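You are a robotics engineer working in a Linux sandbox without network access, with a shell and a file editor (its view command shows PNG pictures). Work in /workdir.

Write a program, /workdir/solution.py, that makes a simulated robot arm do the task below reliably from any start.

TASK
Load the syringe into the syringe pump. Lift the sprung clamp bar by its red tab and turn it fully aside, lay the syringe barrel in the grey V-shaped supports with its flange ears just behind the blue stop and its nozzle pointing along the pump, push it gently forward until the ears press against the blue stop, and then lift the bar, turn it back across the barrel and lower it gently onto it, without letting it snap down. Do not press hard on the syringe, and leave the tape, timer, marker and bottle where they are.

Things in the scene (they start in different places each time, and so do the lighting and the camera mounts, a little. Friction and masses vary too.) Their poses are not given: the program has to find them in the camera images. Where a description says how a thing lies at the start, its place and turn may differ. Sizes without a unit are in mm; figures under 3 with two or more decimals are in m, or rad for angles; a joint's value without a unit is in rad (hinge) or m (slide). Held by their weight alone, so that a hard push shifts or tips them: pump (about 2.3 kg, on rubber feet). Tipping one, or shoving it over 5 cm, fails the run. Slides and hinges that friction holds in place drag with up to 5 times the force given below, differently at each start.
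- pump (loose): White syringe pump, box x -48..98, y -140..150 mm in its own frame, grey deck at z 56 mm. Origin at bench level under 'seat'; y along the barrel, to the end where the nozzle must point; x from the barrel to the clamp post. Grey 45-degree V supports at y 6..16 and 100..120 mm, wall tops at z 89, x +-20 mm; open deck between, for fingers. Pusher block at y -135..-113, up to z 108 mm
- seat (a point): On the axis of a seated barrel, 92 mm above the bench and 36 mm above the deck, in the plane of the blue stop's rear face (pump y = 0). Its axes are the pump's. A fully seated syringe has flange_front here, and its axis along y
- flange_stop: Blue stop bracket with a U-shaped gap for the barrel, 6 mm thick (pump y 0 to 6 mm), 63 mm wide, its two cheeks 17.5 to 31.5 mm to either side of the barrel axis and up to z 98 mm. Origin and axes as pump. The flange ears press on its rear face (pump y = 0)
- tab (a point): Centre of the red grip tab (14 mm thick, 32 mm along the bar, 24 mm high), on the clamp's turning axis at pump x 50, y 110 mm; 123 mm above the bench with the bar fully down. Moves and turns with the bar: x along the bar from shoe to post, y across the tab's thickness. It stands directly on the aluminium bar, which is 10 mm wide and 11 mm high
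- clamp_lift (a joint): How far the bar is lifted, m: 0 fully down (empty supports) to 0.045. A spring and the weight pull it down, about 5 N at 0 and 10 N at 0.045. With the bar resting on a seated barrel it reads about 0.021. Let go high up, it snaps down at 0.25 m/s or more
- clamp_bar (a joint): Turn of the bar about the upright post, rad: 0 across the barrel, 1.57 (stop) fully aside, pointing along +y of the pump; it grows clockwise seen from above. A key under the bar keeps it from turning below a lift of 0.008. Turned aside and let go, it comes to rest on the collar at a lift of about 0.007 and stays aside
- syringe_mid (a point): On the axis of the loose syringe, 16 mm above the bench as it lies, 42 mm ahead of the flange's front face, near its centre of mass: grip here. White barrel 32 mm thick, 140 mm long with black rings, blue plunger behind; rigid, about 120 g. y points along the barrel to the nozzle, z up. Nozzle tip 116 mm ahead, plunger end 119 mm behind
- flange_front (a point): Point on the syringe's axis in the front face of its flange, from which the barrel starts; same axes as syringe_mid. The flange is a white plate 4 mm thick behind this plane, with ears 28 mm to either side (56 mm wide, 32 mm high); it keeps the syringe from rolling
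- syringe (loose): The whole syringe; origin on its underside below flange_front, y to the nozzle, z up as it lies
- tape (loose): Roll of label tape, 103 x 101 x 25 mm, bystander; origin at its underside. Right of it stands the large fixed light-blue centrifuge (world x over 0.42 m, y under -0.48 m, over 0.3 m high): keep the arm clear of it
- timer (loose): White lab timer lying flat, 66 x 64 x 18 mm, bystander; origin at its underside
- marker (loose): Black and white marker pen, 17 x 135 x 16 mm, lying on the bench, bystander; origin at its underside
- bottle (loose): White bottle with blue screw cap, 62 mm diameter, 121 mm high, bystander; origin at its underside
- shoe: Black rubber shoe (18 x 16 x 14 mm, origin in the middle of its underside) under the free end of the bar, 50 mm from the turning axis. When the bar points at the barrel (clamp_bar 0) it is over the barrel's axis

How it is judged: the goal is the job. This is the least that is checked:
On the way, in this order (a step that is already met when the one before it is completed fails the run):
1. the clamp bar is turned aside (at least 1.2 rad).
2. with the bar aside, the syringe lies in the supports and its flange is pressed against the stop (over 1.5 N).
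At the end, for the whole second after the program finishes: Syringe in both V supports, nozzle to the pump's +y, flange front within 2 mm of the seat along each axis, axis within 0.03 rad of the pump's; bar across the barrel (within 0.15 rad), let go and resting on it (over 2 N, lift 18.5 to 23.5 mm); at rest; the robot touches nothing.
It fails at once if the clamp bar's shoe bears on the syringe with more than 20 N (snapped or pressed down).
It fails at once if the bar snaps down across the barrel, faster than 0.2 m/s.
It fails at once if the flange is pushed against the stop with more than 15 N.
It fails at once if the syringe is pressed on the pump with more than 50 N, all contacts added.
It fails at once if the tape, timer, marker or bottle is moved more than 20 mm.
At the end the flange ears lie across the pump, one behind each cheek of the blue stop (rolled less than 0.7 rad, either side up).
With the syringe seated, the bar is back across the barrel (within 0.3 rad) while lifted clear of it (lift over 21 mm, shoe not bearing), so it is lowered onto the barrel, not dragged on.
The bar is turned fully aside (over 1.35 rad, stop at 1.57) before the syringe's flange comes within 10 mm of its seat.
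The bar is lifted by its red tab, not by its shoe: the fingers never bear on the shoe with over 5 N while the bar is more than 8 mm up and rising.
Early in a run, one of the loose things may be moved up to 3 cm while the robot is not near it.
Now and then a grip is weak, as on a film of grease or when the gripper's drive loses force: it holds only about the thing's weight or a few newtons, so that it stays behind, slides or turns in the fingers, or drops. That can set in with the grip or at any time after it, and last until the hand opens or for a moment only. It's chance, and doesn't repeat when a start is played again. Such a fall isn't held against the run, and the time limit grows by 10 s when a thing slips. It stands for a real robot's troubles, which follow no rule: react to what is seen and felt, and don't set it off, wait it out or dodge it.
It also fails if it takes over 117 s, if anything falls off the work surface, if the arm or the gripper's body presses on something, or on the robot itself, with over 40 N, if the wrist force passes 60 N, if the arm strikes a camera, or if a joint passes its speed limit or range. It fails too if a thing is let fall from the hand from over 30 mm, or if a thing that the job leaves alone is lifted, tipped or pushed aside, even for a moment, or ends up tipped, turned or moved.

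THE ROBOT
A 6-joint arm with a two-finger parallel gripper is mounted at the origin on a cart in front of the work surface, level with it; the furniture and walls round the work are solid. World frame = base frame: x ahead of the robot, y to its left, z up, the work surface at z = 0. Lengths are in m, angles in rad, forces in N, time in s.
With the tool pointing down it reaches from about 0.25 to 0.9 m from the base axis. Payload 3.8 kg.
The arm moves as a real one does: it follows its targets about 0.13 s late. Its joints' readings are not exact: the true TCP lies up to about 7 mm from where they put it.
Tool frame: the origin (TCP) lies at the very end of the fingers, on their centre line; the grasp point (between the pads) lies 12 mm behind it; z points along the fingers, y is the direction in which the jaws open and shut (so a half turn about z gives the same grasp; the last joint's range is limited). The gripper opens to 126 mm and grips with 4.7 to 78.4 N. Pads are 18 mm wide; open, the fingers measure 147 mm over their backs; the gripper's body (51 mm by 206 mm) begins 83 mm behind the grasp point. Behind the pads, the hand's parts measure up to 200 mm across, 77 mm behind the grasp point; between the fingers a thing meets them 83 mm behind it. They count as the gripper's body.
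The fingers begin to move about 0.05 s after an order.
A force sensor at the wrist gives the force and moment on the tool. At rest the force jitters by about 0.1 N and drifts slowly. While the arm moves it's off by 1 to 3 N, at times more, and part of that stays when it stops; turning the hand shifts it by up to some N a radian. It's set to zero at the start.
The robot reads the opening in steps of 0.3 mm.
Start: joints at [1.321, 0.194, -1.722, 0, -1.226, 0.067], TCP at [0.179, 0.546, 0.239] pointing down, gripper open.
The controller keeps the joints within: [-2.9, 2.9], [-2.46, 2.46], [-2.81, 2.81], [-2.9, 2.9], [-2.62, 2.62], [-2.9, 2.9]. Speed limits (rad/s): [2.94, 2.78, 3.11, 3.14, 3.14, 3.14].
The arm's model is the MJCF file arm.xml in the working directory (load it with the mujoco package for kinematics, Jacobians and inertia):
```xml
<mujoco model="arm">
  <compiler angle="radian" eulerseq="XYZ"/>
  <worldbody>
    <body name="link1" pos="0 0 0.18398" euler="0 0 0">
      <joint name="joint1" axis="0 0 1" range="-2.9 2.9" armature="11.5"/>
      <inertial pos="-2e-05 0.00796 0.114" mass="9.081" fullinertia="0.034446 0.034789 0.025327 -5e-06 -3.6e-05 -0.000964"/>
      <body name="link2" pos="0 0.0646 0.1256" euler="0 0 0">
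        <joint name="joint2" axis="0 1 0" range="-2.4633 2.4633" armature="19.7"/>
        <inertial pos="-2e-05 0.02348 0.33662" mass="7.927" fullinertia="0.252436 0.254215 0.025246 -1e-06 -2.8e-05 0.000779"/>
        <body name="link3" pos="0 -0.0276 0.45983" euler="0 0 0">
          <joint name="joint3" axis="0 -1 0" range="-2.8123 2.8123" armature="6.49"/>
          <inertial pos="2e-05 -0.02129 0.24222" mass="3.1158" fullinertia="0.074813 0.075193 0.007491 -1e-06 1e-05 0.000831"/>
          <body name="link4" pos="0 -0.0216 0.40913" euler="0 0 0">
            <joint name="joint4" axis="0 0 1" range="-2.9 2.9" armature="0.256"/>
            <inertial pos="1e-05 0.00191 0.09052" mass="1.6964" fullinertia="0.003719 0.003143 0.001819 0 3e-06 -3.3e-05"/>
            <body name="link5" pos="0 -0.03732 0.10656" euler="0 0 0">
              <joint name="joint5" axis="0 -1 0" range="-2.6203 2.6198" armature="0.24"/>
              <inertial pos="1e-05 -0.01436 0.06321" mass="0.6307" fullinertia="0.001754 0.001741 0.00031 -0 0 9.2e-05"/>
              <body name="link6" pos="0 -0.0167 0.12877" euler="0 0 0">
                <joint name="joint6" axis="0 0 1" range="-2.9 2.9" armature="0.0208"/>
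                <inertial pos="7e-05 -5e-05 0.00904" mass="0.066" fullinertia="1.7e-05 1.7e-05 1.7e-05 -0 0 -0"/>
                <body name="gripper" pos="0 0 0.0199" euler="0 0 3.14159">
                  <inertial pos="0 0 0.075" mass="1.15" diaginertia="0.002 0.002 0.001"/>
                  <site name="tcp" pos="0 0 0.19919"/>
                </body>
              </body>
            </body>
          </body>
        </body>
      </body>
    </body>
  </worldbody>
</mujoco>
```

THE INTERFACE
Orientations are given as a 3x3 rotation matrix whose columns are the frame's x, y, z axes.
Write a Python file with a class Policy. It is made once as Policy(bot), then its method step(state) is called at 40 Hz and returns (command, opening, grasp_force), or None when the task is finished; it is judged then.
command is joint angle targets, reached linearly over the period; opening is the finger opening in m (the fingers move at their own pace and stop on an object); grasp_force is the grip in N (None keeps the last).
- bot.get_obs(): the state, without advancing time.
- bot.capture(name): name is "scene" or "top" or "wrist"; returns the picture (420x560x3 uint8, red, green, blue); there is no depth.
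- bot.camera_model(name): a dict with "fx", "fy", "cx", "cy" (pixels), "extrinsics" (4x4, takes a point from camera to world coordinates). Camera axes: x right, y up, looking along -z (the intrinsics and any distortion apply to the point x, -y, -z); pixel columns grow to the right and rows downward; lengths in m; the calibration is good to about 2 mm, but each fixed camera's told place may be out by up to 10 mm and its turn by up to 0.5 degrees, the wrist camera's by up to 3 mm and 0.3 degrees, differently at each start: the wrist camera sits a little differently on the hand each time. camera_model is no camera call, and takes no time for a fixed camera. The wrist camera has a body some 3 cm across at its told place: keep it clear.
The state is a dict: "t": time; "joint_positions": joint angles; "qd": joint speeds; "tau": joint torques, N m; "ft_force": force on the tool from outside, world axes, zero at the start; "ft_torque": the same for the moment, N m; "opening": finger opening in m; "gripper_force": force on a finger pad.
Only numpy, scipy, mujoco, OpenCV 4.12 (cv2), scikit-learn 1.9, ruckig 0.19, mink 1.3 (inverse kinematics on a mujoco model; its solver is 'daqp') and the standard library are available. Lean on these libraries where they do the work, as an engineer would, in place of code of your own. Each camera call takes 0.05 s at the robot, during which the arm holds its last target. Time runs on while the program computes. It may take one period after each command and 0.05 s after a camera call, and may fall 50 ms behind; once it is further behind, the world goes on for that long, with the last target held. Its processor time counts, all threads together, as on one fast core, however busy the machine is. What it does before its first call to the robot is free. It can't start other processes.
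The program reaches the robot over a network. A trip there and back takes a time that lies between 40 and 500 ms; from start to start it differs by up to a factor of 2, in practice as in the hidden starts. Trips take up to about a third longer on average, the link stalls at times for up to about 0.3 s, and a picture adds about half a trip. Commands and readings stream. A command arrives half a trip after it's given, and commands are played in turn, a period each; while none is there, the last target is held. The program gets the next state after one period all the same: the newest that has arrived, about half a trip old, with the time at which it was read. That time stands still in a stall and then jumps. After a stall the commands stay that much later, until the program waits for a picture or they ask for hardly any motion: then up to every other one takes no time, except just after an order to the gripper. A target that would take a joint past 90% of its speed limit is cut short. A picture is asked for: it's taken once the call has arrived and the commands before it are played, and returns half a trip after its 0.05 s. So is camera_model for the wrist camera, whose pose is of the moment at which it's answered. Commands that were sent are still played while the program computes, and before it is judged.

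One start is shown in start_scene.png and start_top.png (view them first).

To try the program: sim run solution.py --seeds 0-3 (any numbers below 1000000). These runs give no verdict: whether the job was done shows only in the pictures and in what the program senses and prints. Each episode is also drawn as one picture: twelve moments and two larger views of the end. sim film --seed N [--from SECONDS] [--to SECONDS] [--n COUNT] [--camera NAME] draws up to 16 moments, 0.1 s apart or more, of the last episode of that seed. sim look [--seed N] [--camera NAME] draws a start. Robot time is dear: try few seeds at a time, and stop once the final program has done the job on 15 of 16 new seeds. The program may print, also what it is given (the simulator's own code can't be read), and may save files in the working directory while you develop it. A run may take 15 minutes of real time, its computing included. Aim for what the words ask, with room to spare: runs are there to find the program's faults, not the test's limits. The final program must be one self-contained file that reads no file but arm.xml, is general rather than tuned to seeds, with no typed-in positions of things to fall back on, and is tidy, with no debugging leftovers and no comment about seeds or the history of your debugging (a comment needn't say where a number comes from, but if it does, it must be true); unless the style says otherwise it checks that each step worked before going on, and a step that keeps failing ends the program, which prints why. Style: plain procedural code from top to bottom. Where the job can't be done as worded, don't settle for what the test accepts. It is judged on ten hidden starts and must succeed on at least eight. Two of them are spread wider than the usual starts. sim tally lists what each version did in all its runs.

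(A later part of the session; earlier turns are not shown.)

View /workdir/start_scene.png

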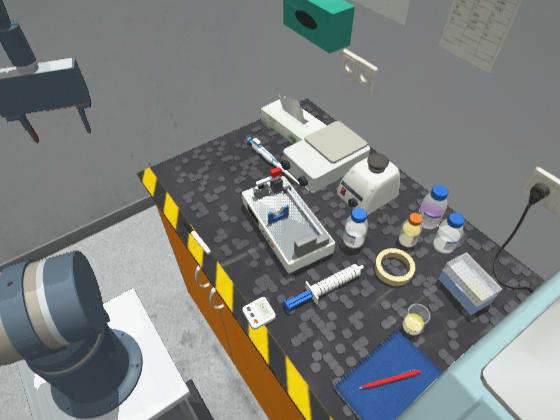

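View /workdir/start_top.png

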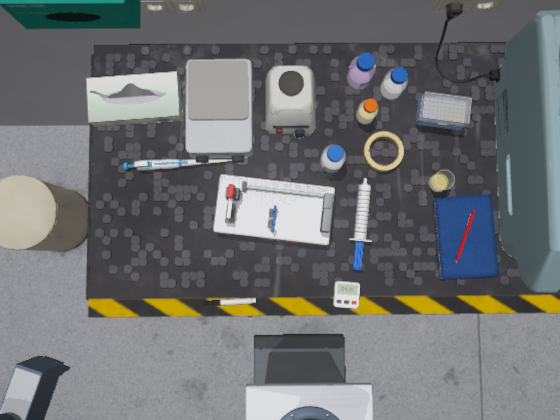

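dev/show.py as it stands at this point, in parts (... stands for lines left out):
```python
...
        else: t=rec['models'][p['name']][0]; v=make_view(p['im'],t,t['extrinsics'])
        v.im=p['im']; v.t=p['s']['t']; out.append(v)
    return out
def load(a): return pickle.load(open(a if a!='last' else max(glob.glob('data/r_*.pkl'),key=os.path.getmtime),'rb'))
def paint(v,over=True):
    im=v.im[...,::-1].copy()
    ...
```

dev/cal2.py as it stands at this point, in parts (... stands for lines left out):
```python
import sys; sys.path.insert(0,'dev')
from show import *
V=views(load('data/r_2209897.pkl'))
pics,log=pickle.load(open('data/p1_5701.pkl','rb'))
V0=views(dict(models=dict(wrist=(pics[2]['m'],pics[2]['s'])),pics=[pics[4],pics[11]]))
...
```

```bash
cd /workdir; cat > solution.py <<'E'
"""Load a syringe into a syringe pump; job() at the bottom lists the steps.

The top camera finds things roughly and the wrist camera measures them. The last millimetres of every contact are
made by creeping until the wrist force shows it. Whatever moves the robot is a generator: each `yield` hands over one
command and gets the newest state back.

Lengths are in m, angles in rad, forces in N; shapes are written in mm. A pose is (x, y, z, yaw, pitch, roll), and
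a frame is its 4x4 transform. The pump's pose has two more entries: the bar's lift and its turn.
"""
from itertools import product
from types import SimpleNamespace

import cv2
import mink
import mujoco
import numpy as np
from numpy.linalg import inv, norm
from ruckig import InputParameter, Ruckig, Synchronization, Trajectory
from scipy.optimize import least_squares
from scipy.spatial.transform import Rotation

PERIOD = 0.025
UP = np.array([0.0, 0.0, 1.0])
TRAVEL_HEIGHT = 0.18                        # of the fingertips: a held syringe clears the bottle and the tab
WIDE_OPEN, ROUND_BARREL, ROUND_TAB, BEHIND_EARS = 0.126, 0.043, 0.036, 0.032    # finger openings
TAB_GRIP, CARRY_GRIP, LAYING_GRIP = 30.0, 15.0, 6.0
ASIDE, ACROSS = np.pi / 2, 0.0              # turns of the bar
ON_COLLAR, ON_BARREL = 0.007, 0.021         # lifts at which the bar rests
LAYING_GAP = 0.007                          # between ears and stop as the syringe is laid down
EDGE_INSET = 0.4                            # pixels by which a colour outline lies inside the silhouette


class StepFailed(Exception):
    """A step did not work; the message says why."""


# ---------------------------------------------------------------- geometry

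def frame(pose):
    """Pitch turns about the frame's x axis, roll about its y axis."""
    matrix = np.eye(4)
    matrix[:3, :3] = Rotation.from_euler("ZXY", pose[3:6]).as_matrix()
    matrix[:3, 3] = pose[:3]
    return matrix


def pose_of(matrix):
    return np.r_[matrix[:3, 3], Rotation.from_matrix(matrix[:3, :3]).as_euler("ZXY")]


def place(x=0.0, y=0.0, z=0.0, yaw=0.0, pitch=0.0, roll=0.0):
    return frame([x, y, z, yaw, pitch, roll])


def raised(matrix, height):
    return place(z=height) @ matrix


def at_travel_height(matrix):
    return raised(matrix, TRAVEL_HEIGHT - matrix[2, 3])


def apply(matrix, points):
    return np.asarray(points) @ matrix[:3, :3].T + matrix[:3, 3]


def wrap(angle):
    return (angle + np.pi) % (2 * np.pi) - np.pi


def grid(xs, ys, zs):
    """Points at all combinations of the coordinates; two values of each make a box's corners."""
    return np.array(list(product(xs, ys, zs))) / 1000


def cylinder(radius, ys):
    turn = np.linspace(0, 2 * np.pi, 20, endpoint=False)
    return np.array([(radius * np.cos(a), y, radius * np.sin(a)) for a in turn for y in ys]) / 1000


def rounded_box(half_sizes, radius):
    bulge = np.array([d for d in product((0, 0.6, 1), repeat=3) if max(d) == 1])
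    corner = np.array(half_sizes) - radius + radius * bulge / norm(bulge, axis=1, keepdims=True)
    return np.vstack([corner * signs for signs in product((-1, 1), repeat=3)]) / 1000


# A shape is a list of convex parts. In the pump's frame:
STOP = [grid((-31.5, -17.5), (0, 6), (56, 98)), grid((17.5, 31.5), (0, 6), (56, 98)),
        grid((-31.5, 31.5), (0, 6), (56, 71.5))]
REAR_SUPPORT = [grid((-22, 22), (6, 16), (56, 89))]
TALL_PUMP_PARTS = np.vstack([grid(range(-30, 91, 10), (-135, -124, -113), (108,)), grid((43, 57), (94, 126), (142,))])
SEAT = place(z=0.092)
# In the tab's frame:
TAB = [rounded_box((16, 7, 12), 3.2)]
# In the syringe's frame, whose origin is flange_front:
RIBS = [grid((-10.4, 10.4), (-75, -4), (-2.4, 2.4)), grid((-2.4, 2.4), (-75, -4), (-10.4, 10.4))]
THUMB_REST = [cylinder(14, (-77, -72.5))]
FLANGE = [grid((-28, 28), (-4, 0), (-16, 16))]
BARREL = [cylinder(16, (0, 140))]
BARREL_RADIUS = 0.016
FIRST_RING, RING_PITCH, RING_COUNT = 0.018, 0.0105, 11
# The hand's frame is the tool's turned over: z up from the fingertips, x to the wrist camera, y along the jaws.
TOOL_IN_HAND = place(pitch=np.pi)
HAND_BODY = [grid((-25.5, 25.5), (-103, 103), (95, 140))]


def pad_shape(opening):
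    gap = opening * 500
    return [grid((-8, 8), (side * gap, side * (gap + 2.6)), (2.2, 51)) for side in (-1, 1)]


def finger_shape(opening):
    gap = opening * 500
    return [np.vstack([grid((-9, 9), (side * gap, side * (gap + 7)), (0,)),
                       grid((-11, 11), (side * gap, side * (gap + 18)), (60,))]) for side in (-1, 1)]


def tab_frame(pump):
    return frame(pump) @ place(0.050, 0.110, 0.123 + pump[6], -pump[7])


# ---------------------------------------------------------------- pictures

def project(view, points):
    local = (points - view.camera[:3, 3]) @ view.camera[:3, :3]
    return view.centre + view.focal * local[..., :2] / local[..., 2:] * (-1, 1)


def rays(view, pixels):
    flat = (pixels - view.centre) / view.focal * (1, -1)
    return np.c_[flat, -np.ones(len(flat))] @ view.camera[:3, :3].T


def back_project(view, pixels, height):
    direction, eye = rays(view, pixels), view.camera[:3, 3]
    return eye + direction * (height - eye[2]) / direction[:, 2:]


def pixels_per_metre(view, height):
    return view.focal[0] / (view.camera[2, 3] - height)


def sample(image, pixels):
    """Values of an image at an (n, m, 2) array of pixels; 0 outside it."""
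    return cv2.remap(np.asarray(image, np.float32), pixels.astype(np.float32), None, cv2.INTER_LINEAR)


def morph(image, operation, size):
    return cv2.morphologyEx(image.astype(np.uint8), operation, np.ones((size, size), np.uint8))


def white_balanced(image):
    smooth = cv2.GaussianBlur(image.astype(np.float32), (0, 0), 0.6)
    colours = smooth[::3, ::3].reshape(-1, 3)
    level = colours.mean(axis=1)
    greys = colours[np.ptp(colours, axis=1) < 0.25 * level]
    tint = np.median(greys[np.argsort(greys.sum(axis=1))[-len(greys) // 5:]], axis=0)
    return smooth * tint.mean() / tint


def outline(mask, chroma):
    """Sub-pixel points round a colour mask, where the chroma falls fastest."""
    mask = morph(mask, cv2.MORPH_OPEN, 3)
    contours = [c[:, 0] for c in cv2.findContours(mask, cv2.RETR_LIST, cv2.CHAIN_APPROX_NONE)[0] if len(c) > 16]
    if not contours:
        return np.zeros((0, 2))
    pixels = np.vstack(contours)
    down, right = np.gradient(cv2.GaussianBlur(mask.astype(np.float32), (0, 0), 1.5))
    outward = -np.dstack([right, down])[pixels[:, 1], pixels[:, 0]]
    outward /= norm(outward, axis=1, keepdims=True) + 1e-9
    steps = np.arange(-2.5, 3.1, 0.5)
    profile = sample(chroma, pixels[:, None] + steps[:, None] * outward[:, None])
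    fall = np.maximum(-np.diff(profile), 0) ** 2 + 1e-9
    return pixels + outward * (fall @ (steps[1:] - 0.25) / fall.sum(axis=1))[:, None]


def make_view(image, lens, camera, hand=None, opening=None):
    """A picture's camera, with the colour masks, outlines and thin dark lines found in it.

    Colours are told apart by differences between channels, which survive shadow and glare better than ratios.
    """
    r, g, b = white_balanced(image).transpose(2, 0, 1)
    reddish = (r - g > 7 + 0.07 * g) & (g - b < 4 + 0.3 * (r - g))
    red = reddish & (r - g > 48)
    blue = (b - r > 16 + 0.06 * r) & (b - g > 0.3 * (b - r))
    grey = image.mean(axis=2)
    surround = morph(grey, cv2.MORPH_CLOSE, 5)
    return SimpleNamespace(
        camera=camera, focal=np.array([lens["fx"], lens["fy"]]), centre=np.array([lens["cx"], lens["cy"]]),
        hand=hand, opening=opening, red=red, blue=blue, white=np.clip((np.min([r, g, b], axis=0) - 75) / 60, 0, 1),
        red_outline=outline(red, r - g), blue_outline=outline(blue, b - r), pad_outline=outline(reddish, r - g),
        lines=np.argwhere((grey < 0.8 * surround) & (surround > 85))[:, ::-1])


def silhouette_distance(view, pixels, where, shape):
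    """Distance in pixels from the silhouette of a shape in the frame `where`; negative inside."""
    distances = []
    for part in shape:
        corners = project(view, apply(where, part))
        hull = corners[cv2.convexHull(corners.astype(np.float32), returnPoints=False)[:, 0]]
        edges = np.roll(hull, -1, axis=0) - hull
        normals = edges[:, ::-1] * (1, -1) / norm(edges, axis=1, keepdims=True)
        distances.append((pixels @ normals.T - (hull * normals).sum(axis=1)).max(axis=1))
    return np.min(distances, axis=0)


def clear_of(view, pixels, where, shape):
    return pixels[silhouette_distance(view, pixels, where, shape) > 2]


def clear_of_hand(view, pixels):
    if view.hand is None:
        return pixels
    return clear_of(view, pixels, view.hand, finger_shape(view.opening) + HAND_BODY)


def search(view, seeds, anchor, probes):
    """Coarse search for a level thing, at any yaw, whose point `anchor` lies on one of the seed pixels.

    The z of the anchor and of the probes is a height in the world. Each probe is (image, points, weight) and scores
    the image's mean at those points. Returns the best score and its pose.
    """
    best = -np.inf, None
    spots = back_project(view, clear_of_hand(view, np.argwhere(seeds)[:, ::-1]), anchor[2])
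    if not len(spots):
        return best
    spots = spots[np.unique(np.round(spots / 0.004), axis=0, return_index=True)[1]]
    probes = [(image.astype(np.float32), points, weight) for image, points, weight in probes]
    for yaw in np.radians(np.arange(-180, 180, 4)):
        turn = place(yaw=yaw)
        origins = spots - apply(turn, anchor)
        scores = sum(weight * sample(image, project(view, origins[:, None] + apply(turn, points))).mean(axis=1)
                     for image, points, weight in probes)
        if scores.max() > best[0]:
            best = scores.max(), np.r_[origins[scores.argmax()], yaw, 0, 0]
    return best


def fit(start, spread, features, gates):
    """Adjust parameters so that pixels fall on a model, ignoring those further off than each gate in turn.

    spread is how far each parameter may plausibly be from its start; 0 holds it. Each feature is a pair of pixels
    and a function distance(pixels, parameters). Returns the parameters and each feature's count of close pixels.
    """
    start, spread = np.array(start, float), np.array(spread, float)
    axes = np.diag(spread)[spread > 0]
    shift = np.zeros(len(axes))

    def within(gate):
        now = start + shift @ axes
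        return [(pixels[np.abs(distance(pixels, now)) < gate], distance) for pixels, distance in features]

    def residuals(trial, near, gate):
        errors = np.concatenate([distance(pixels, start + trial @ axes) for pixels, distance in near])
        return np.r_[gate / 3 * np.arcsinh(errors * 3 / gate), 2 * trial]

    for gate in gates:
        shift = least_squares(residuals, shift, args=(within(gate), gate), ftol=1e-3, max_nfev=12).x
    return start + shift @ axes, [len(pixels) for pixels, _ in within(1.2)]


# ---------------------------------------------------------------- finding things in pictures

def calibrated_mount(view):
    """The wrist camera's frame on the hand, corrected by where it sees the open finger pads."""
    def distance(pixels, error):
        return silhouette_distance(view, pixels, view.hand @ frame(error), pad_shape(view.opening))

    error, (count,) = fit(np.zeros(6), [0.005, 0.005, 0.005, 0.003, 0, 0], [(view.pad_outline, distance)], (12, 4, 2))
    if count < 120:
        raise StepFailed("the wrist camera does not see the finger pads")
    return inv(view.hand @ frame(error)) @ view.camera


def search_pump(view):
    """Rough pose of the pump, from its red tab, blue stop and bright deck."""
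    along = range(-130, 141, 30)
    score, pose = search(view, view.red, np.array([0.050, 0.110, 0.133]), [
        (view.red, grid((40, 50, 60), (106, 114), (133,)), 1.0),
        (morph(view.blue, cv2.MORPH_DILATE, 3), grid((-28, -21, 21, 28), (3,), (80, 97)), 1.0),
        (view.white, grid((-40, 90), along, (56,)), 2.0),
        (view.white, grid((-62, 112), along, (56,)), -1.0)])
    if score < 1.8:
        raise StepFailed("the pump is not to be seen")
    return pose


def fit_pump(view, guess, bar_spread, syringe=None):
    """The pump and its bar, fitted to the outlines of the tab and the stop; None if they are not near the guess."""
    red, blue = clear_of_hand(view, view.red_outline), clear_of_hand(view, view.blue_outline)
    if apply(inv(frame(guess)), view.camera[:3, 3])[1] > 0.006:
        blue = clear_of(view, blue, frame(guess), REAR_SUPPORT)
    if syringe is not None:
        blue = clear_of(view, blue, frame(syringe), THUMB_REST + RIBS + FLANGE + BARREL)
    pump, (on_tab, on_stop) = fit(guess, [0.01, 0.01, 0.003, 0.03, 0, 0, *bar_spread], [
        (red, lambda pixels, pump: silhouette_distance(view, pixels, tab_frame(pump), TAB) + EDGE_INSET),
        (blue, lambda pixels, pump: silhouette_distance(view, pixels, frame(pump), STOP) + EDGE_INSET)], (14, 5, 2))
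    print('   pump', np.round(pump*1000,1), on_tab, on_stop)  # DEV
    return pump if on_tab > 40 and on_stop > 15 else None


def measure_pump(view, expected, syringe=None):
    """The pump where it is expected or, if it was shifted or its bar turned, wherever it is in the view."""
    pump = fit_pump(view, expected, (0.004, 0.2), syringe)
    if pump is not None:
        return pump
    rough = search_pump(view) + [0, 0, expected[2], 0, 0, 0]
    for bar in ((ON_COLLAR, ASIDE), (ON_COLLAR, ASIDE / 2), (ON_BARREL, ACROSS), (0, ACROSS)):
        pump = fit_pump(view, np.r_[rough, bar], (0.004, 0.2), syringe)
        if pump is not None:
            return pump
    raise StepFailed("the pump's tab and stop cannot be made out")


def tab_height_in_hand(view, guess):
    """Height of the held tab's centre above the fingertips; None if it is not there."""
    def distance(pixels, offset):
        return silhouette_distance(view, pixels, view.hand @ place(z=offset[0]), TAB) + EDGE_INSET

    (height,), (count,) = fit([guess], [0.01], [(clear_of_hand(view, view.red_outline), distance)], (12, 5, 2))
    print('   tab', round(height*1000,1), count)  # DEV
    return height if count > 12 else None


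def search_syringe(view, height):
    """Rough pose of a syringe lying at a height, from its blue plunger and white barrel; None if there is none."""
    z = (1000 * height,)
    too_wide = morph(view.blue, cv2.MORPH_OPEN, int(0.04 * pixels_per_metre(view, height)))
    score, pose = search(view, morph(view.blue, cv2.MORPH_ERODE, 3) > too_wide, np.array([0, -0.040, height]), [
        (view.blue, grid((-5, 5), range(-72, -7, 8), z), 2.0),
        (view.blue, np.vstack([grid((-20, 20), range(-60, -7, 13), z), grid((-5, 5), (-86, 4), z)]), -1.5),
        (view.white, grid((-9, 0, 9), range(5, 136, 13), z), 1.0),
        (view.white, grid((-26, 26), range(15, 136, 20), z), -0.4)])
    print('   search', round(float(score),2))  # DEV
    return pose + [0, 0, height, 0, 0, 0] if score > 1.5 else None


def ring_distance(view, pixels, syringe):
    """Distance in pixels from the nearest of the barrel's black rings."""
    to_syringe = inv(frame(syringe))
    eye, direction = apply(to_syringe, view.camera[:3, 3]), rays(view, pixels) @ to_syringe[:3, :3].T
    across = direction[:, ::2]
    rate = norm(across, axis=1)
    nearest = -across @ eye[::2] / rate ** 2
    miss = norm(eye[::2] + nearest[:, None] * across, axis=1)
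    depth = nearest - np.sqrt(np.maximum(BARREL_RADIUS ** 2 - miss ** 2, 0)) / rate
    along = eye[1] + depth * direction[:, 1] - FIRST_RING
    along -= np.clip(np.round(along / RING_PITCH), 0, RING_COUNT - 1) * RING_PITCH
    return np.copysign(np.hypot(along, np.maximum(miss - BARREL_RADIUS, 0)), along) * view.focal[0] / depth


def fit_syringe(view, guess):
    """The syringe, fitted to its plunger's outline and its rings; None if they are not near the guess."""
    blue, lines = clear_of_hand(view, view.blue_outline), clear_of_hand(view, view.lines)
    flange_in_front = apply(inv(frame(guess)), view.camera[:3, 3])[1] > -0.002

    def plunger_distance(pixels, syringe):
        distance = silhouette_distance(view, pixels, frame(syringe), RIBS + THUMB_REST)
        if flange_in_front:
            distance = np.maximum(distance, -silhouette_distance(view, pixels, frame(syringe), FLANGE))
        return distance + EDGE_INSET

    # The plunger settles which ring is which; the rings and the plunger's ribs then give the exact pose.
    rings = lines, lambda pixels, syringe: ring_distance(view, pixels, syringe)
    spread = np.array([0.01, 0.01, 0.01, 0.1, 0.1, 0])
    syringe, _ = fit(guess, spread * [1, 1, 0.2, 1, 0.1, 0], [(blue, plunger_distance)], (10, 4))
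    syringe, _ = fit(syringe, spread, [(blue, plunger_distance), rings], (6, 3))
    ribs = clear_of(view, blue, frame(syringe), THUMB_REST + FLANGE), plunger_distance
    syringe, _ = fit(syringe, spread, [ribs, rings], (2,))
    if abs(syringe[4]) < 0.04:      # one picture cannot tell this from level
        syringe[4] = spread[4] = 0
    syringe, (_, on_rings) = fit(syringe, spread, [ribs, rings], (3, 2))
    on_barrel = np.sum(silhouette_distance(view, lines, frame(syringe), [cylinder(14, (12, 129))]) < 0)
    print('   syringe', np.round(syringe*1000,1), _, on_rings, on_barrel)  # DEV
    return syringe if on_rings > max(120, 0.7 * on_barrel) else None


def measure_syringe(view, bench):
    """The syringe anywhere in the view: flat on the bench, or else higher up, tilted or facing the other way."""
    for height in (0.016, 0.075, 0.1, 0.045):
        rough = search_syringe(view, bench + height)
        if rough is None:
            continue
        for pitch, yaw in product((0, 0.25, -0.25), (0, np.pi)):
            syringe = fit_syringe(view, pose_of(frame(rough) @ place(y=-0.04, yaw=yaw, pitch=pitch) @ place(y=0.04)))
            if syringe is not None:
                return syringe
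    return None


def bottle_tops(view):
    """Points round the top of every bottle, found by its round blue cap."""
    _, _, boxes, centres = cv2.connectedComponentsWithStats(morph(view.blue, cv2.MORPH_OPEN, 7))
    sizes = boxes[:, 2:4] / pixels_per_metre(view, 0.121)
    caps = centres[(sizes.min(axis=1) > 0.028) & (sizes.max(axis=1) < 0.055) & (boxes[:, 4] > 0.65 * boxes[:, 2] * boxes[:, 3])]
    rim = cylinder(35, (0,))[:, [0, 2, 1]]
    return (back_project(view, caps, 0.121)[:, None] + rim).reshape(-1, 3)


# ---------------------------------------------------------------- arm and gripper

def connect(bot):
    model = mujoco.MjModel.from_xml_path("arm.xml")
    robot = SimpleNamespace(bot=bot, arm=mink.Configuration(model), limits=[mink.ConfigurationLimit(model)],
                            task=mink.FrameTask("tcp", "site", position_cost=1.0, orientation_cost=0.5),
                            opening=WIDE_OPEN, grip=CARRY_GRIP)
    robot.lens = bot.camera_model("wrist")
    robot.state = bot.get_obs()
    robot.joints = np.array(robot.state["joint_positions"])
    robot.park = hand_frame(robot)
    robot.target = pose_of(robot.park)
    robot.mount = inv(robot.park) @ robot.lens["extrinsics"]
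    return robot


def hand_frame(robot):
    """Where the joint readings put the hand."""
    robot.arm.update(robot.state["joint_positions"])
    return robot.arm.get_transform_frame_to_world("tcp", "site").as_matrix() @ TOOL_IN_HAND


def wrist_turn(hand):
    """The hand's yaw counted from the arm's own, which is about what the last joint has to turn."""
    x, y, _, yaw = pose_of(hand)[:4]
    return wrap(yaw - np.arctan2(y, x) - 0.08)


def wrist_can_turn_to(hand):
    return abs(wrist_turn(hand)) < 2.6


def command(robot, target):
    """Aim the hand at a pose for one period."""
    robot.target = np.array(target)
    robot.arm.update(robot.joints)
    robot.task.set_target(mink.SE3.from_matrix(frame(target) @ TOOL_IN_HAND))
    for _ in range(2):
        step = mink.solve_ik(robot.arm, [robot.task], 1.0, "daqp", damping=1e-9, limits=robot.limits)
        robot.arm.integrate_inplace(step, 1.0)
    robot.joints = robot.arm.q.copy()
    robot.state = yield robot.joints, robot.opening, robot.grip


def hold(robot, seconds):
    """Stay put. Returns the mean wrist force meanwhile."""
    forces = []
    for _ in range(round(seconds / PERIOD)):
        robot.state = yield robot.joints, robot.opening, robot.grip
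        forces.append(robot.state["ft_force"])
    return np.mean(forces, axis=0)


def wait_until(robot, condition, timeout):
    for _ in range(round(timeout / PERIOD)):
        if condition():
            return
        yield from hold(robot, PERIOD)


def settle(robot):
    """Wait until the readings show that the arm has arrived. Returns the wrist force at rest."""
    def arrived():
        return np.abs(robot.state["joint_positions"] - robot.joints).max() < 0.005 and norm(robot.state["qd"]) < 0.02

    yield from wait_until(robot, arrived, 1.5)
    return (yield from hold(robot, 0.2))


def move(robot, goal, speed=0.4, spin=1.6, stop=None):
    """Move the hand in a straight line to a frame. Returns True if the condition `stop` cut the move short."""
    end = pose_of(goal)
    end[3] = np.arctan2(end[1], end[0]) + 0.08 + wrist_turn(goal)
    plan, path = InputParameter(6), Trajectory(6)
    plan.current_position, plan.target_position = list(robot.target), list(end)
    plan.max_velocity = [speed] * 3 + [spin] * 3
    plan.max_acceleration = [1.0] * 3 + [4.0] * 3
    plan.max_jerk = [8.0] * 3 + [30.0] * 3
    plan.synchronization = Synchronization.Phase
    Ruckig(6).calculate(plan, path)
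    for time in np.arange(PERIOD, path.duration + PERIOD, PERIOD):
        yield from command(robot, path.at_time(min(time, path.duration))[0])
        if stop and stop():
            return True
    return False


def descend(robot, goal, height):
    """Come down slowly on a frame from a height above it, backing off if the hand meets anything."""
    def blocked():
        return robot.state["ft_force"][2] - free[2] > 6

    free = yield from hold(robot, 0.1)
    yield from move(robot, raised(goal, height + 0.015))
    yield from move(robot, raised(goal, height), speed=0.06)
    if not (yield from move(robot, goal, speed=0.018, stop=blocked)):
        yield from wait_until(robot, lambda: blocked() or hand_frame(robot)[2, 3] < goal[2, 3] + 0.002, 1.2)
    if blocked():
        yield from move(robot, raised(goal, height + 0.015))
        raise StepFailed("the hand met something on its way down")


def creep(robot, direction, speed, reach, free, force):
    """Creep along a direction until it is resisted by `force` more than the reading `free`. Returns whether it was.

    The creep pauses while the readings stall, so that it never runs far ahead of what has been felt.
    """
    resistance, travelled, read_at = 0.0, 0.0, None
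    while resistance < force and travelled < reach:
        step = speed * PERIOD if robot.state["t"] != read_at else 0.0
        travelled, read_at = travelled + step, robot.state["t"]
        yield from command(robot, robot.target + np.r_[step * direction, 0, 0, 0])
        resistance += 0.5 * ((free - robot.state["ft_force"]) @ direction - resistance)
    return resistance >= force


def open_fingers(robot, opening):
    robot.opening = opening
    yield from wait_until(robot, lambda: robot.state["opening"] > opening - 0.002, 2.0)


def close_fingers(robot, grip, width):
    """Grip a thing of a known width."""
    robot.opening, robot.grip = 0.0, grip
    yield from wait_until(robot, lambda: robot.state["gripper_force"] > 0.8 * grip, 1.5)
    yield from hold(robot, 0.1)
    if abs(robot.state["opening"] - width) > 0.003:
        found = robot.state["opening"]
        yield from open_fingers(robot, max(width, found) + 0.01)
        raise StepFailed(f"the fingers closed to {found * 1000:.0f} mm instead of {width * 1000:.0f} mm")


def rise(robot):
    """Go straight up to the travel height."""
    if robot.target[2] < TRAVEL_HEIGHT:
        yield from move(robot, at_travel_height(frame(robot.target)))


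def wrist_view(robot, rest=0.55):
    yield from hold(robot, rest)
    image = robot.bot.capture("wrist")
    robot.state = robot.bot.get_obs()
    hand = hand_frame(robot)
    return make_view(image, robot.lens, hand @ robot.mount, hand, robot.state["opening"])


def top_view(robot):
    lens = robot.bot.camera_model("top")
    return make_view(robot.bot.capture("top"), lens, np.array(lens["extrinsics"]))


# ---------------------------------------------------------------- the pump and its bar

def look_at_pump(robot, pump):
    """A wrist view of the stop and the tab, with the hand already turned as the tab is."""
    aside = pump[7] > ASIDE / 2
    spot = place(0, 0.075, yaw=-ASIDE) if aside else place(-0.01, -0.015)
    yield from rise(robot)
    robot.opening = WIDE_OPEN
    yield from move(robot, at_travel_height(frame(pump) @ spot))
    return (yield from wrist_view(robot))


def inspect(robot, scene, with_syringe):
    """Measure the pump, its bar and, once that should be in it, the syringe."""
    view = yield from look_at_pump(robot, scene.pump)
    syringe = None
    if with_syringe:
        syringe = None if scene.syringe is None else fit_syringe(view, scene.syringe)
        scene.syringe = syringe = measure_syringe(view, scene.pump[2]) if syringe is None else syringe
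    scene.pump = measure_pump(view, scene.pump, syringe)
    if syringe is not None: print('   in seat', np.round(seat_offset(scene)*1000,1))  # DEV


def find_pump(robot, scene):
    yield from move(robot, robot.park)
    rough = search_pump(top_view(robot))
    view = yield from look_at_pump(robot, np.r_[rough, 0, ACROSS])
    robot.mount = calibrated_mount(view)
    view.camera = view.hand @ robot.mount
    scene.pump = fit_pump(view, np.r_[search_pump(view), 0, ACROSS], (0, 0.02))
    if scene.pump is None:
        raise StepFailed("the pump's tab and stop cannot be made out")


def swing_bar(robot, scene, turn, rest, creep_speed):
    """Lift the bar by its tab, turn it, and lower it until it rests at about the lift `rest`. Returns whether the
    tab stayed in the fingers.

    The bar is carried well above its rest, because a short way down would be lost in the joints' friction.
    """
    def hand_at(lift, angle):
        return tab_frame(np.r_[pump[:6], lift, angle]) @ place(z=-0.009)

    def load():
        return free[2] - robot.state["ft_force"][2]

    def slip():
        """How far the tab has slid down in the fingers; infinite if the bar no longer hangs from them."""
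        height = tab_height_in_hand((yield from wrist_view(robot)), gripped_at)
        return np.inf if height is None or load() < 4 else gripped_at - height

    pump = scene.pump.copy()
    carry = max(rest, pump[6]) + 0.015
    robot.opening = ROUND_TAB
    yield from move(robot, at_travel_height(hand_at(*pump[6:])))
    yield from descend(robot, hand_at(*pump[6:]), 0.005)
    free = yield from settle(robot)
    yield from close_fingers(robot, TAB_GRIP, 0.014)
    gripped_at = tab_height_in_hand((yield from wrist_view(robot, PERIOD)), 0.009) or 0.009
    pump[2] += hand_frame(robot)[2, 3] - robot.target[2]
    print('   gripped', np.round(robot.state['ft_force']-free,1))  # DEV

    yield from move(robot, hand_at(carry, pump[7]), speed=0.04)
    slipped = yield from slip()
    for _ in range(3):
        if slipped > 0.005:
            break
        cut_short = yield from move(robot, hand_at(carry, turn), spin=0.8, stop=lambda: load() < 3)
        slipped = yield from slip()
        if not cut_short:
            break

    angle = wrap(pump[3] - robot.target[3])
    if abs(angle - turn) > 0.1:
        rest = ON_BARREL if scene.pressed and angle < 0.7 else ON_COLLAR
    if load() > 2:
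        yield from move(robot, hand_at(min(carry, rest + 0.003 + max(slipped, 0)), angle), speed=0.03)
        hanging = yield from settle(robot)
        if free[2] - hanging[2] > 4:
            yield from creep(robot, -UP, creep_speed, 0.03, hanging, 3.0)
    yield from open_fingers(robot, ROUND_TAB)
    scene.pump[6:] = rest, angle
    return slipped <= 0.005


def open_bar(robot, scene):
    try:
        yield from swing_bar(robot, scene, ASIDE, ON_COLLAR, 0.002)
    finally:
        yield from inspect(robot, scene, scene.pressed)
    if scene.pump[7] < ASIDE - 0.08:
        raise StepFailed(f"the bar is turned only {scene.pump[7]:.2f} rad")


# ---------------------------------------------------------------- the syringe

def seat_offset(scene):
    """The syringe's pose in the seat's frame."""
    return pose_of(inv(frame(scene.pump) @ SEAT) @ frame(scene.syringe))


def in_supports(scene, gap):
    """Whether the syringe lies in both supports with its ears at most `gap` behind the stop."""
    if scene.syringe is None:
        return False
    x, y, z, yaw, pitch, _ = seat_offset(scene)
    return abs(x) < 0.003 and -gap < y < 0.002 and abs(z) < 0.005 and abs(yaw) < 0.04 and abs(pitch) < 0.07


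def grasp_frame(syringe, along, depth=0.0, lean=0.0):
    """The hand on the barrel: with its camera over the plunger if the wrist can turn so far, else over the nozzle."""
    axis = frame(syringe) @ place(y=along)
    side = -1 if wrist_can_turn_to(axis @ place(yaw=-np.pi / 2)) else 1
    return axis @ place(roll=lean) @ place(z=-depth, yaw=side * np.pi / 2)


def plan_grasp(view, scene):
    """Grip where the fingers have free bench beside the barrel, leaning as little as keeps the hand's body clear."""
    def clutter(along):
        beside = grid((-31, -24, 24, 31), 1000 * along + np.array([-9, 0, 9]), (0,))
        return sample(view.white, project(view, apply(frame(scene.syringe), beside))[None]).mean()

    def leaning(lean):
        depth = min(0.011, 0.013 - 0.03 * abs(np.sin(lean)))    # keeps the lower finger off the bench
        return grasp_frame(scene.syringe, along, depth, lean)

    def clearance(hand):
        x, y, z = apply(inv(hand), obstacles).T
        return np.max([np.abs(x) - 0.026, np.abs(y) - 0.103, 0.093 - z], axis=0).min()

    obstacles = np.vstack([apply(frame(scene.pump), TALL_PUMP_PARTS), scene.bottles])
    along = min((0.044, 0.060, 0.076), key=lambda along: max(clutter(along), 0.25) + along)
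    grasps = [leaning(lean) for lean in (0, 0.08, -0.08, 0.16, -0.16, 0.24, -0.24)]
    print('   grasp', along, [round(clearance(g)*1000) for g in grasps], round(wrist_turn(grasps[0]),2))  # DEV
    return max(grasps, key=lambda hand: min(clearance(hand), 0.006))


def find_syringe(robot, scene):
    """Measure the syringe from right above it. Returns that view."""
    if scene.syringe is None:
        if scene.bench_spot is not None:    # it was dropped, and may lie under the arm
            yield from move(robot, robot.park)
        top = top_view(robot)
        scene.syringe, scene.bottles = search_syringe(top, BARREL_RADIUS), bottle_tops(top)
    robot.opening = WIDE_OPEN
    for _ in range(2):
        if scene.syringe is None:
            break
        above = at_travel_height(grasp_frame(np.r_[scene.syringe[:4], 0, 0], 0.044))
        if not 0.27 < norm(above[:2, 3]) < 0.85 or above[1, 3] < -0.4:
            scene.syringe = None
            raise StepFailed("the syringe lies where the arm cannot safely reach it")
        yield from move(robot, above)
        view = yield from wrist_view(robot)
        scene.syringe = measure_syringe(view, scene.pump[2])
        if scene.syringe is not None and norm(apply(frame(scene.syringe), [0, 0.044, 0])[:2] - above[:2, 3]) < 0.05:
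            break
    if scene.syringe is None:
        raise StepFailed("the syringe is not to be seen")
    return view


def holding_syringe(robot):
    return robot.opening == 0 and robot.state["opening"] > 0.027


def check_hold(robot, scene):
    """Look at the syringe in the hand and update where it sits there. Returns the view."""
    view = yield from wrist_view(robot)
    if not holding_syringe(robot):
        raise StepFailed("the syringe slipped out of the fingers")
    syringe = fit_syringe(view, pose_of(view.hand @ scene.held))
    if syringe is None:
        raise StepFailed("the syringe has shifted in the fingers")
    before, scene.held = scene.held, inv(view.hand) @ frame(syringe)
    shift = pose_of(inv(before) @ scene.held)
    print('   held', np.round(pose_of(scene.held)*1000,1), np.round(shift*1000,1))  # DEV
    if abs(shift[1]) > 0.006 or abs(shift[4]) > 0.1 or apply(scene.held, [0, 0.044, 0])[2] < 0.002:
        raise StepFailed("the syringe is sliding in the fingers")
    return view


def carry(robot, goal, speed=0.4):
    if (yield from move(robot, goal, speed, stop=lambda: not holding_syringe(robot))):
        raise StepFailed("the syringe slipped out of the fingers")


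def set_down(robot, scene, goal):
    """Lower the syringe until it is felt to rest at the frame `goal`, and let go.

    The grip is light, so the barrel levels itself and would slide in the fingers before it could be pressed hard.
    """
    hand = goal @ inv(scene.held)
    robot.grip = LAYING_GRIP
    yield from carry(robot, raised(hand, 0.005), speed=0.03)
    hanging = yield from settle(robot)
    landed = yield from creep(robot, -UP, 0.003, 0.012, hanging, 2.0)
    print('   landed', landed, round((hand_frame(robot)[2,3]-hand[2,3])*1000,1), np.round(robot.state['ft_force']-hanging,1))  # DEV
    yield from open_fingers(robot, ROUND_BARREL)
    scene.syringe = pose_of(goal)
    yield from rise(robot)


def put_back(robot, scene):
    """Return the held syringe to where it first lay, for a fresh grip."""
    goal = frame(scene.bench_spot)
    if not wrist_can_turn_to(goal @ inv(scene.held)):
        goal = goal @ place(y=0.081, yaw=np.pi)
    yield from rise(robot)
    yield from carry(robot, at_travel_height(goal @ inv(scene.held)))
    yield from carry(robot, raised(goal @ inv(scene.held), 0.02), speed=0.15)
    yield from set_down(robot, scene, goal)


def lay_in_supports(robot, scene):
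    """Carry the held syringe over and lay it down, checking it and the pump beside and then just above the seat."""
    def goal():
        return frame(scene.pump) @ SEAT @ place(y=-LAYING_GAP)

    def check():
        view = yield from check_hold(robot, scene)
        scene.pump = measure_pump(view, scene.pump, pose_of(view.hand @ scene.held))
        if scene.pump[7] < ASIDE - 0.15:
            raise StepFailed("the bar is no longer aside")

    beside = goal() @ place(x=-0.05) @ inv(scene.held)
    yield from carry(robot, at_travel_height(place(*(0.04 * beside[:2, 0] * -1)) @ beside))
    yield from check()
    yield from carry(robot, at_travel_height(goal() @ inv(scene.held)))
    yield from carry(robot, raised(goal() @ inv(scene.held), 0.025), speed=0.15)
    view = yield from check_hold(robot, scene)
    yield from set_down(robot, scene, goal())


def load_syringe(robot, scene):
    if scene.pump[7] < ASIDE - 0.15:
        yield from inspect(robot, scene, False)
        yield from open_bar(robot, scene)
    if not in_supports(scene, 0.03):
        view = yield from find_syringe(robot, scene)
    if in_supports(scene, 0.03):
        yield from inspect(robot, scene, True)
        return
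    on_bench = scene.syringe[2] < scene.pump[2] + 0.024 and scene.syringe[4] == 0
    along_supports = abs(seat_offset(scene)[0]) < 0.01 and abs(seat_offset(scene)[3]) < 0.15
    if scene.bench_spot is None:
        scene.bench_spot = scene.syringe

    grasp = plan_grasp(view, scene)
    robot.opening = ROUND_BARREL
    yield from move(robot, at_travel_height(grasp))
    yield from descend(robot, grasp, 0.025)
    yield from settle(robot)
    yield from close_fingers(robot, CARRY_GRIP, 2 * BARREL_RADIUS)
    scene.held = inv(grasp) @ frame(scene.syringe)
    try:
        yield from carry(robot, at_travel_height(grasp), speed=0.25)
        scene.syringe = None
        yield from check_hold(robot, scene)
        if not (on_bench or along_supports):
            raise StepFailed("the syringe lay askew, so its ears may not be level")
        yield from lay_in_supports(robot, scene)
    except StepFailed:
        if holding_syringe(robot):
            yield from put_back(robot, scene)
        raise
    yield from inspect(robot, scene, True)
    if not in_supports(scene, 0.03):
        raise StepFailed("the syringe does not lie in the supports")


def press_home(robot, scene):
    """Push the ears against the stop with the open fingers, one on each side of the plunger."""
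    def pusher(gap):
        return seat @ place(y=-gap - 0.013, z=-0.008, yaw=-np.pi / 2)   # the flange's thickness and half a finger

    if not in_supports(scene, 0.03):
        yield from load_syringe(robot, scene)
    seat = frame(scene.pump) @ SEAT
    forward = seat[:3, 1]
    # The run-up takes up the joints' friction, so that the creep starts with nothing stored in the arm.
    run_up = pusher(0.012 - seat_offset(scene)[1])
    robot.opening = BEHIND_EARS
    yield from move(robot, at_travel_height(run_up))
    yield from descend(robot, run_up, 0.005)
    yield from move(robot, pusher(0.003), speed=0.015)
    free = yield from settle(robot)
    yield from creep(robot, forward, 0.0008, 0.010, free, 2.5)
    yield from hold(robot, 0.4)
    force = (free - (yield from hold(robot, 0.2))) @ forward
    print('   pressed', round(force,1), np.round((inv(pusher(0))@hand_frame(robot))[:3,3]*1000,1))  # DEV
    yield from move(robot, pusher(0.015), speed=0.04)
    yield from settle(robot)
    scene.syringe = pose_of(seat)
    yield from inspect(robot, scene, True)
    if force < 2.5:
        raise StepFailed(f"the ears were pressed with only {force:.1f} N")
    if not in_supports(scene, 0.0018):
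        raise StepFailed("the ears do not lie against the stop")
    scene.pressed = True


def close_bar(robot, scene):
    if not in_supports(scene, 0.0025):
        yield from open_bar(robot, scene)
        yield from press_home(robot, scene)
    try:
        held = yield from swing_bar(robot, scene, ACROSS, ON_BARREL, 0.0012)
    finally:
        yield from inspect(robot, scene, True)
    lift, turn = scene.pump[6:]
    if not held:
        raise StepFailed("the tab slipped in the fingers")
    if abs(turn - ACROSS) > 0.1 or abs(lift - ON_BARREL) > 0.004:
        raise StepFailed(f"the bar ended at a turn of {turn:.2f} rad and a lift of {lift * 1000:.0f} mm")
    if not in_supports(scene, 0.0025):
        raise StepFailed("the syringe has left its seat")


# ---------------------------------------------------------------- the job

def job(bot):
    robot = connect(bot)
    scene = SimpleNamespace(pump=None, syringe=None, bottles=None, bench_spot=None, held=None, pressed=False)
    for step, tries in ((find_pump, 3), (open_bar, 4), (load_syringe, 5), (press_home, 3), (close_bar, 4)):
        name = step.__name__.replace("_", " ")
        for _ in range(tries):
            try:
                yield from step(robot, scene)
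                print(f"{robot.state['t']:5.1f} s  {name}: done")
                break
            except StepFailed as failure:
                print(f"{robot.state['t']:5.1f} s  {name}: {failure}")
                yield from rise(robot)
        else:
            print(f"Giving up: '{name}' failed {tries} times, for the reasons above.")
            return
    print("The syringe is loaded and clamped.")


class Policy:
    def __init__(self, bot):
        self.commands = job(bot)
        self.started = False

    def step(self, state):
        try:
            order = self.commands.send(state if self.started else None)
        except StopIteration:
            return None
        self.started = True
        return order
E
cat > dev/go.sh <<'E'
#!/bin/bash
cd /workdir; cat solution.py $2 dev/rec.py > dev/t.py; sim run dev/t.py --seeds $1
E
chmod +x dev/go.sh
cat > dev/show.py <<'E'
import sys,pickle,glob,os; sys.path[:0]=['dev','.']
from solution import *
import base
np.set_printoptions(precision=4,suppress=True,linewidth=200)
def views(rec):
    m,s=rec['models']['wrist']; X=inv(base.fk(s['joint_positions'])@TOOL_IN_HAND)@m['extrinsics']; out=[]; cal=False
    for p in rec['pics']:
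        if p['name']=='wrist':
            h=base.fk(p['s']['joint_positions'])@TOOL_IN_HAND; v=make_view(p['im'],m,h@X,h,p['s']['opening'])
            if not cal: X=calibrated_mount(v); v.camera=h@X; cal=True
        else: t=rec['models'][p['name']][0]; v=make_view(p['im'],t,t['extrinsics'])
        v.im=p['im']; v.t=p['s']['t']; out.append(v)
    return out
def load(a): return pickle.load(open(a if a!='last' else max(glob.glob('data/r_*.pkl'),key=os.path.getmtime),'rb'))
def paint(v,over=True):
    im=v.im[...,::-1].copy()
    if over:
        for pts,c in((v.pad_outline,(255,255,0)),(v.lines,(255,0,255)),(v.red_outline,(0,255,255)),(v.blue_outline,(0,255,0))):
            q=np.clip(pts.round().astype(int),0,[559,419]); im[q[:,1],q[:,0]]=c
    return cv2.putText(im,'%.1f'%v.t,(5,410),0,.7,(255,255,255),2)
def sheet(ims):
    n=4 if len(ims)>12 else 3 if len(ims)>4 else 2
    while len(ims)%n: ims.append(ims[0]*0)
    M=np.vstack([np.hstack(ims[k:k+n]) for k in range(0,len(ims),n)])
    if n==2: M=cv2.resize(M,None,fx=1.6,fy=1.6,interpolation=cv2.INTER_CUBIC)
    if n==4: M=cv2.resize(M,None,fx=.8,fy=.8,interpolation=cv2.INTER_AREA)
    cv2.imwrite('m.png',M)
if __name__=='__main__':
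    V=views(load(sys.argv[1]))
    if len(sys.argv)>2 and sys.argv[2]!='all': V=[V[int(i)] for i in sys.argv[2].split(',')]
    sheet([paint(v,len(sys.argv)>3) for v in V])
E
python - <<'E'
import sys; sys.path.insert(0,'/workdir/dev')
from show import *
import time
rec=load('data/r_2209897.pkl'); V=views(rec)
for i in (2,3,10): tab_height_in_hand(V[i],.009)
for i in (6,9,11):
    t=time.time(); print(i); measure_syringe(V[i],.004); print(time.time()-t)
for i in (7,8): fit_syringe(V[i],pose_of(V[i].hand@frame([.044,0,.01,np.pi/2,0,0])))
m=rec['models']['top'][0]; out=[]
for i in list(range(1,9))+list(range(11,43)):
    im=cv2.imread(f'pics/look_{i}.png'); v=make_view(im[...,::-1],m,m['extrinsics']); t=time.time(); p=search_pump(v); s=search_syringe(v,.016); b=bottle_tops(v)
    for P in (apply(frame(p),grid((-48,98),(-140,150),(56,))),apply(frame(s),grid((-16,16),(0,140),(0,)))): cv2.polylines(im,[cv2.convexHull(project(v,P).astype(np.int32))],True,(0,255,0),1)
    for q in project(v,b).astype(int): cv2.circle(im,tuple(q.tolist()),1,(0,0,255),-1)
    out.append(im[100:330,150:510])
print(time.time()-t)
cv2.imwrite('m.png',np.vstack([np.hstack(out[5*k:5*k+5]) for k in range(8)]))
E
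```

View /workdir/m.png

```text
   tab 10.3 48
   tab 10.6 54
   tab 8.5 52
6
   search 2.82
   syringe [ 516.3 -230.8   20.2 1404.     0.     0. ] 91 503 414
0.15335392951965332
9
   search 2.44
   syringe [ 557.6  108.7   72.4  189.6 -177.3    0. ] 189 139 433
   syringe [  568.5    49.4    73.  -2963.2  -110.7     0. ] 140 8 55
   syringe [558.6 107.   87.8 178.7  59.1  -0. ] 156 668 599
0.30819058418273926
11
   search 2.61
   syringe [ 552.2   76.5   36.6  178.5 -213.4    0. ] 92 156 345
   syringe [  564.7    14.4    50.3 -2988.6   -76.6     0. ] 104 1 1
   syringe [548.   84.5  28.6  61.5 340.   -0. ] 41 172 392
   syringe [  566.8    16.9    60.3 -2930.5   157.5     0. ] 125 0 1
   syringe [ 549.4   86.4   30.9  213.  -351.5    0. ] 106 142 272
   syringe [  562.     17.9    40.3 -3031.2  -276.3     0. ] 81 4 41
   search 2.74
   syringe [ 554.   108.4   69.3  180.2 -123.1    0. ] 119 235 422
   syringe [  569.7    13.5    69.5 -2900.8   272.6     0. ] 122 1 0
   syringe [561.3  95.   90.6 158.3  67.4   0. ] 47 538 506
0.8063204288482666
   syringe [ 515.6 -230.3  174.5 1406.8    0.     0. ] 74 548 571
   syringe [502.4 137.4 173.4 182.9   0.    0.7] 259 564 618
   search 3.0
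   search 3.0
   search 3.0
   search 2.99
   search 3.0
   search 2.99
   search 2.98
   search 3.0
   search 2.95
   search 2.99
   search 2.98
   search 3.0
   search 2.97
   search 2.97
   search 3.0
   search 2.97
   search 2.99
   search 3.0
   search 3.0
   search 2.99
   search 2.98
   search 2.96
   search 2.99
   search 3.0
   search 2.99
   search 2.98
   search 2.99
   search 2.98
   search 2.98
   search 3.0
   search 3.0
   search 2.97
   search 3.0
   search 2.99
   search 2.96
   search 3.0
   search 2.98
   search 3.0
   search 3.0
   search 2.97
0.2604353427886963
```

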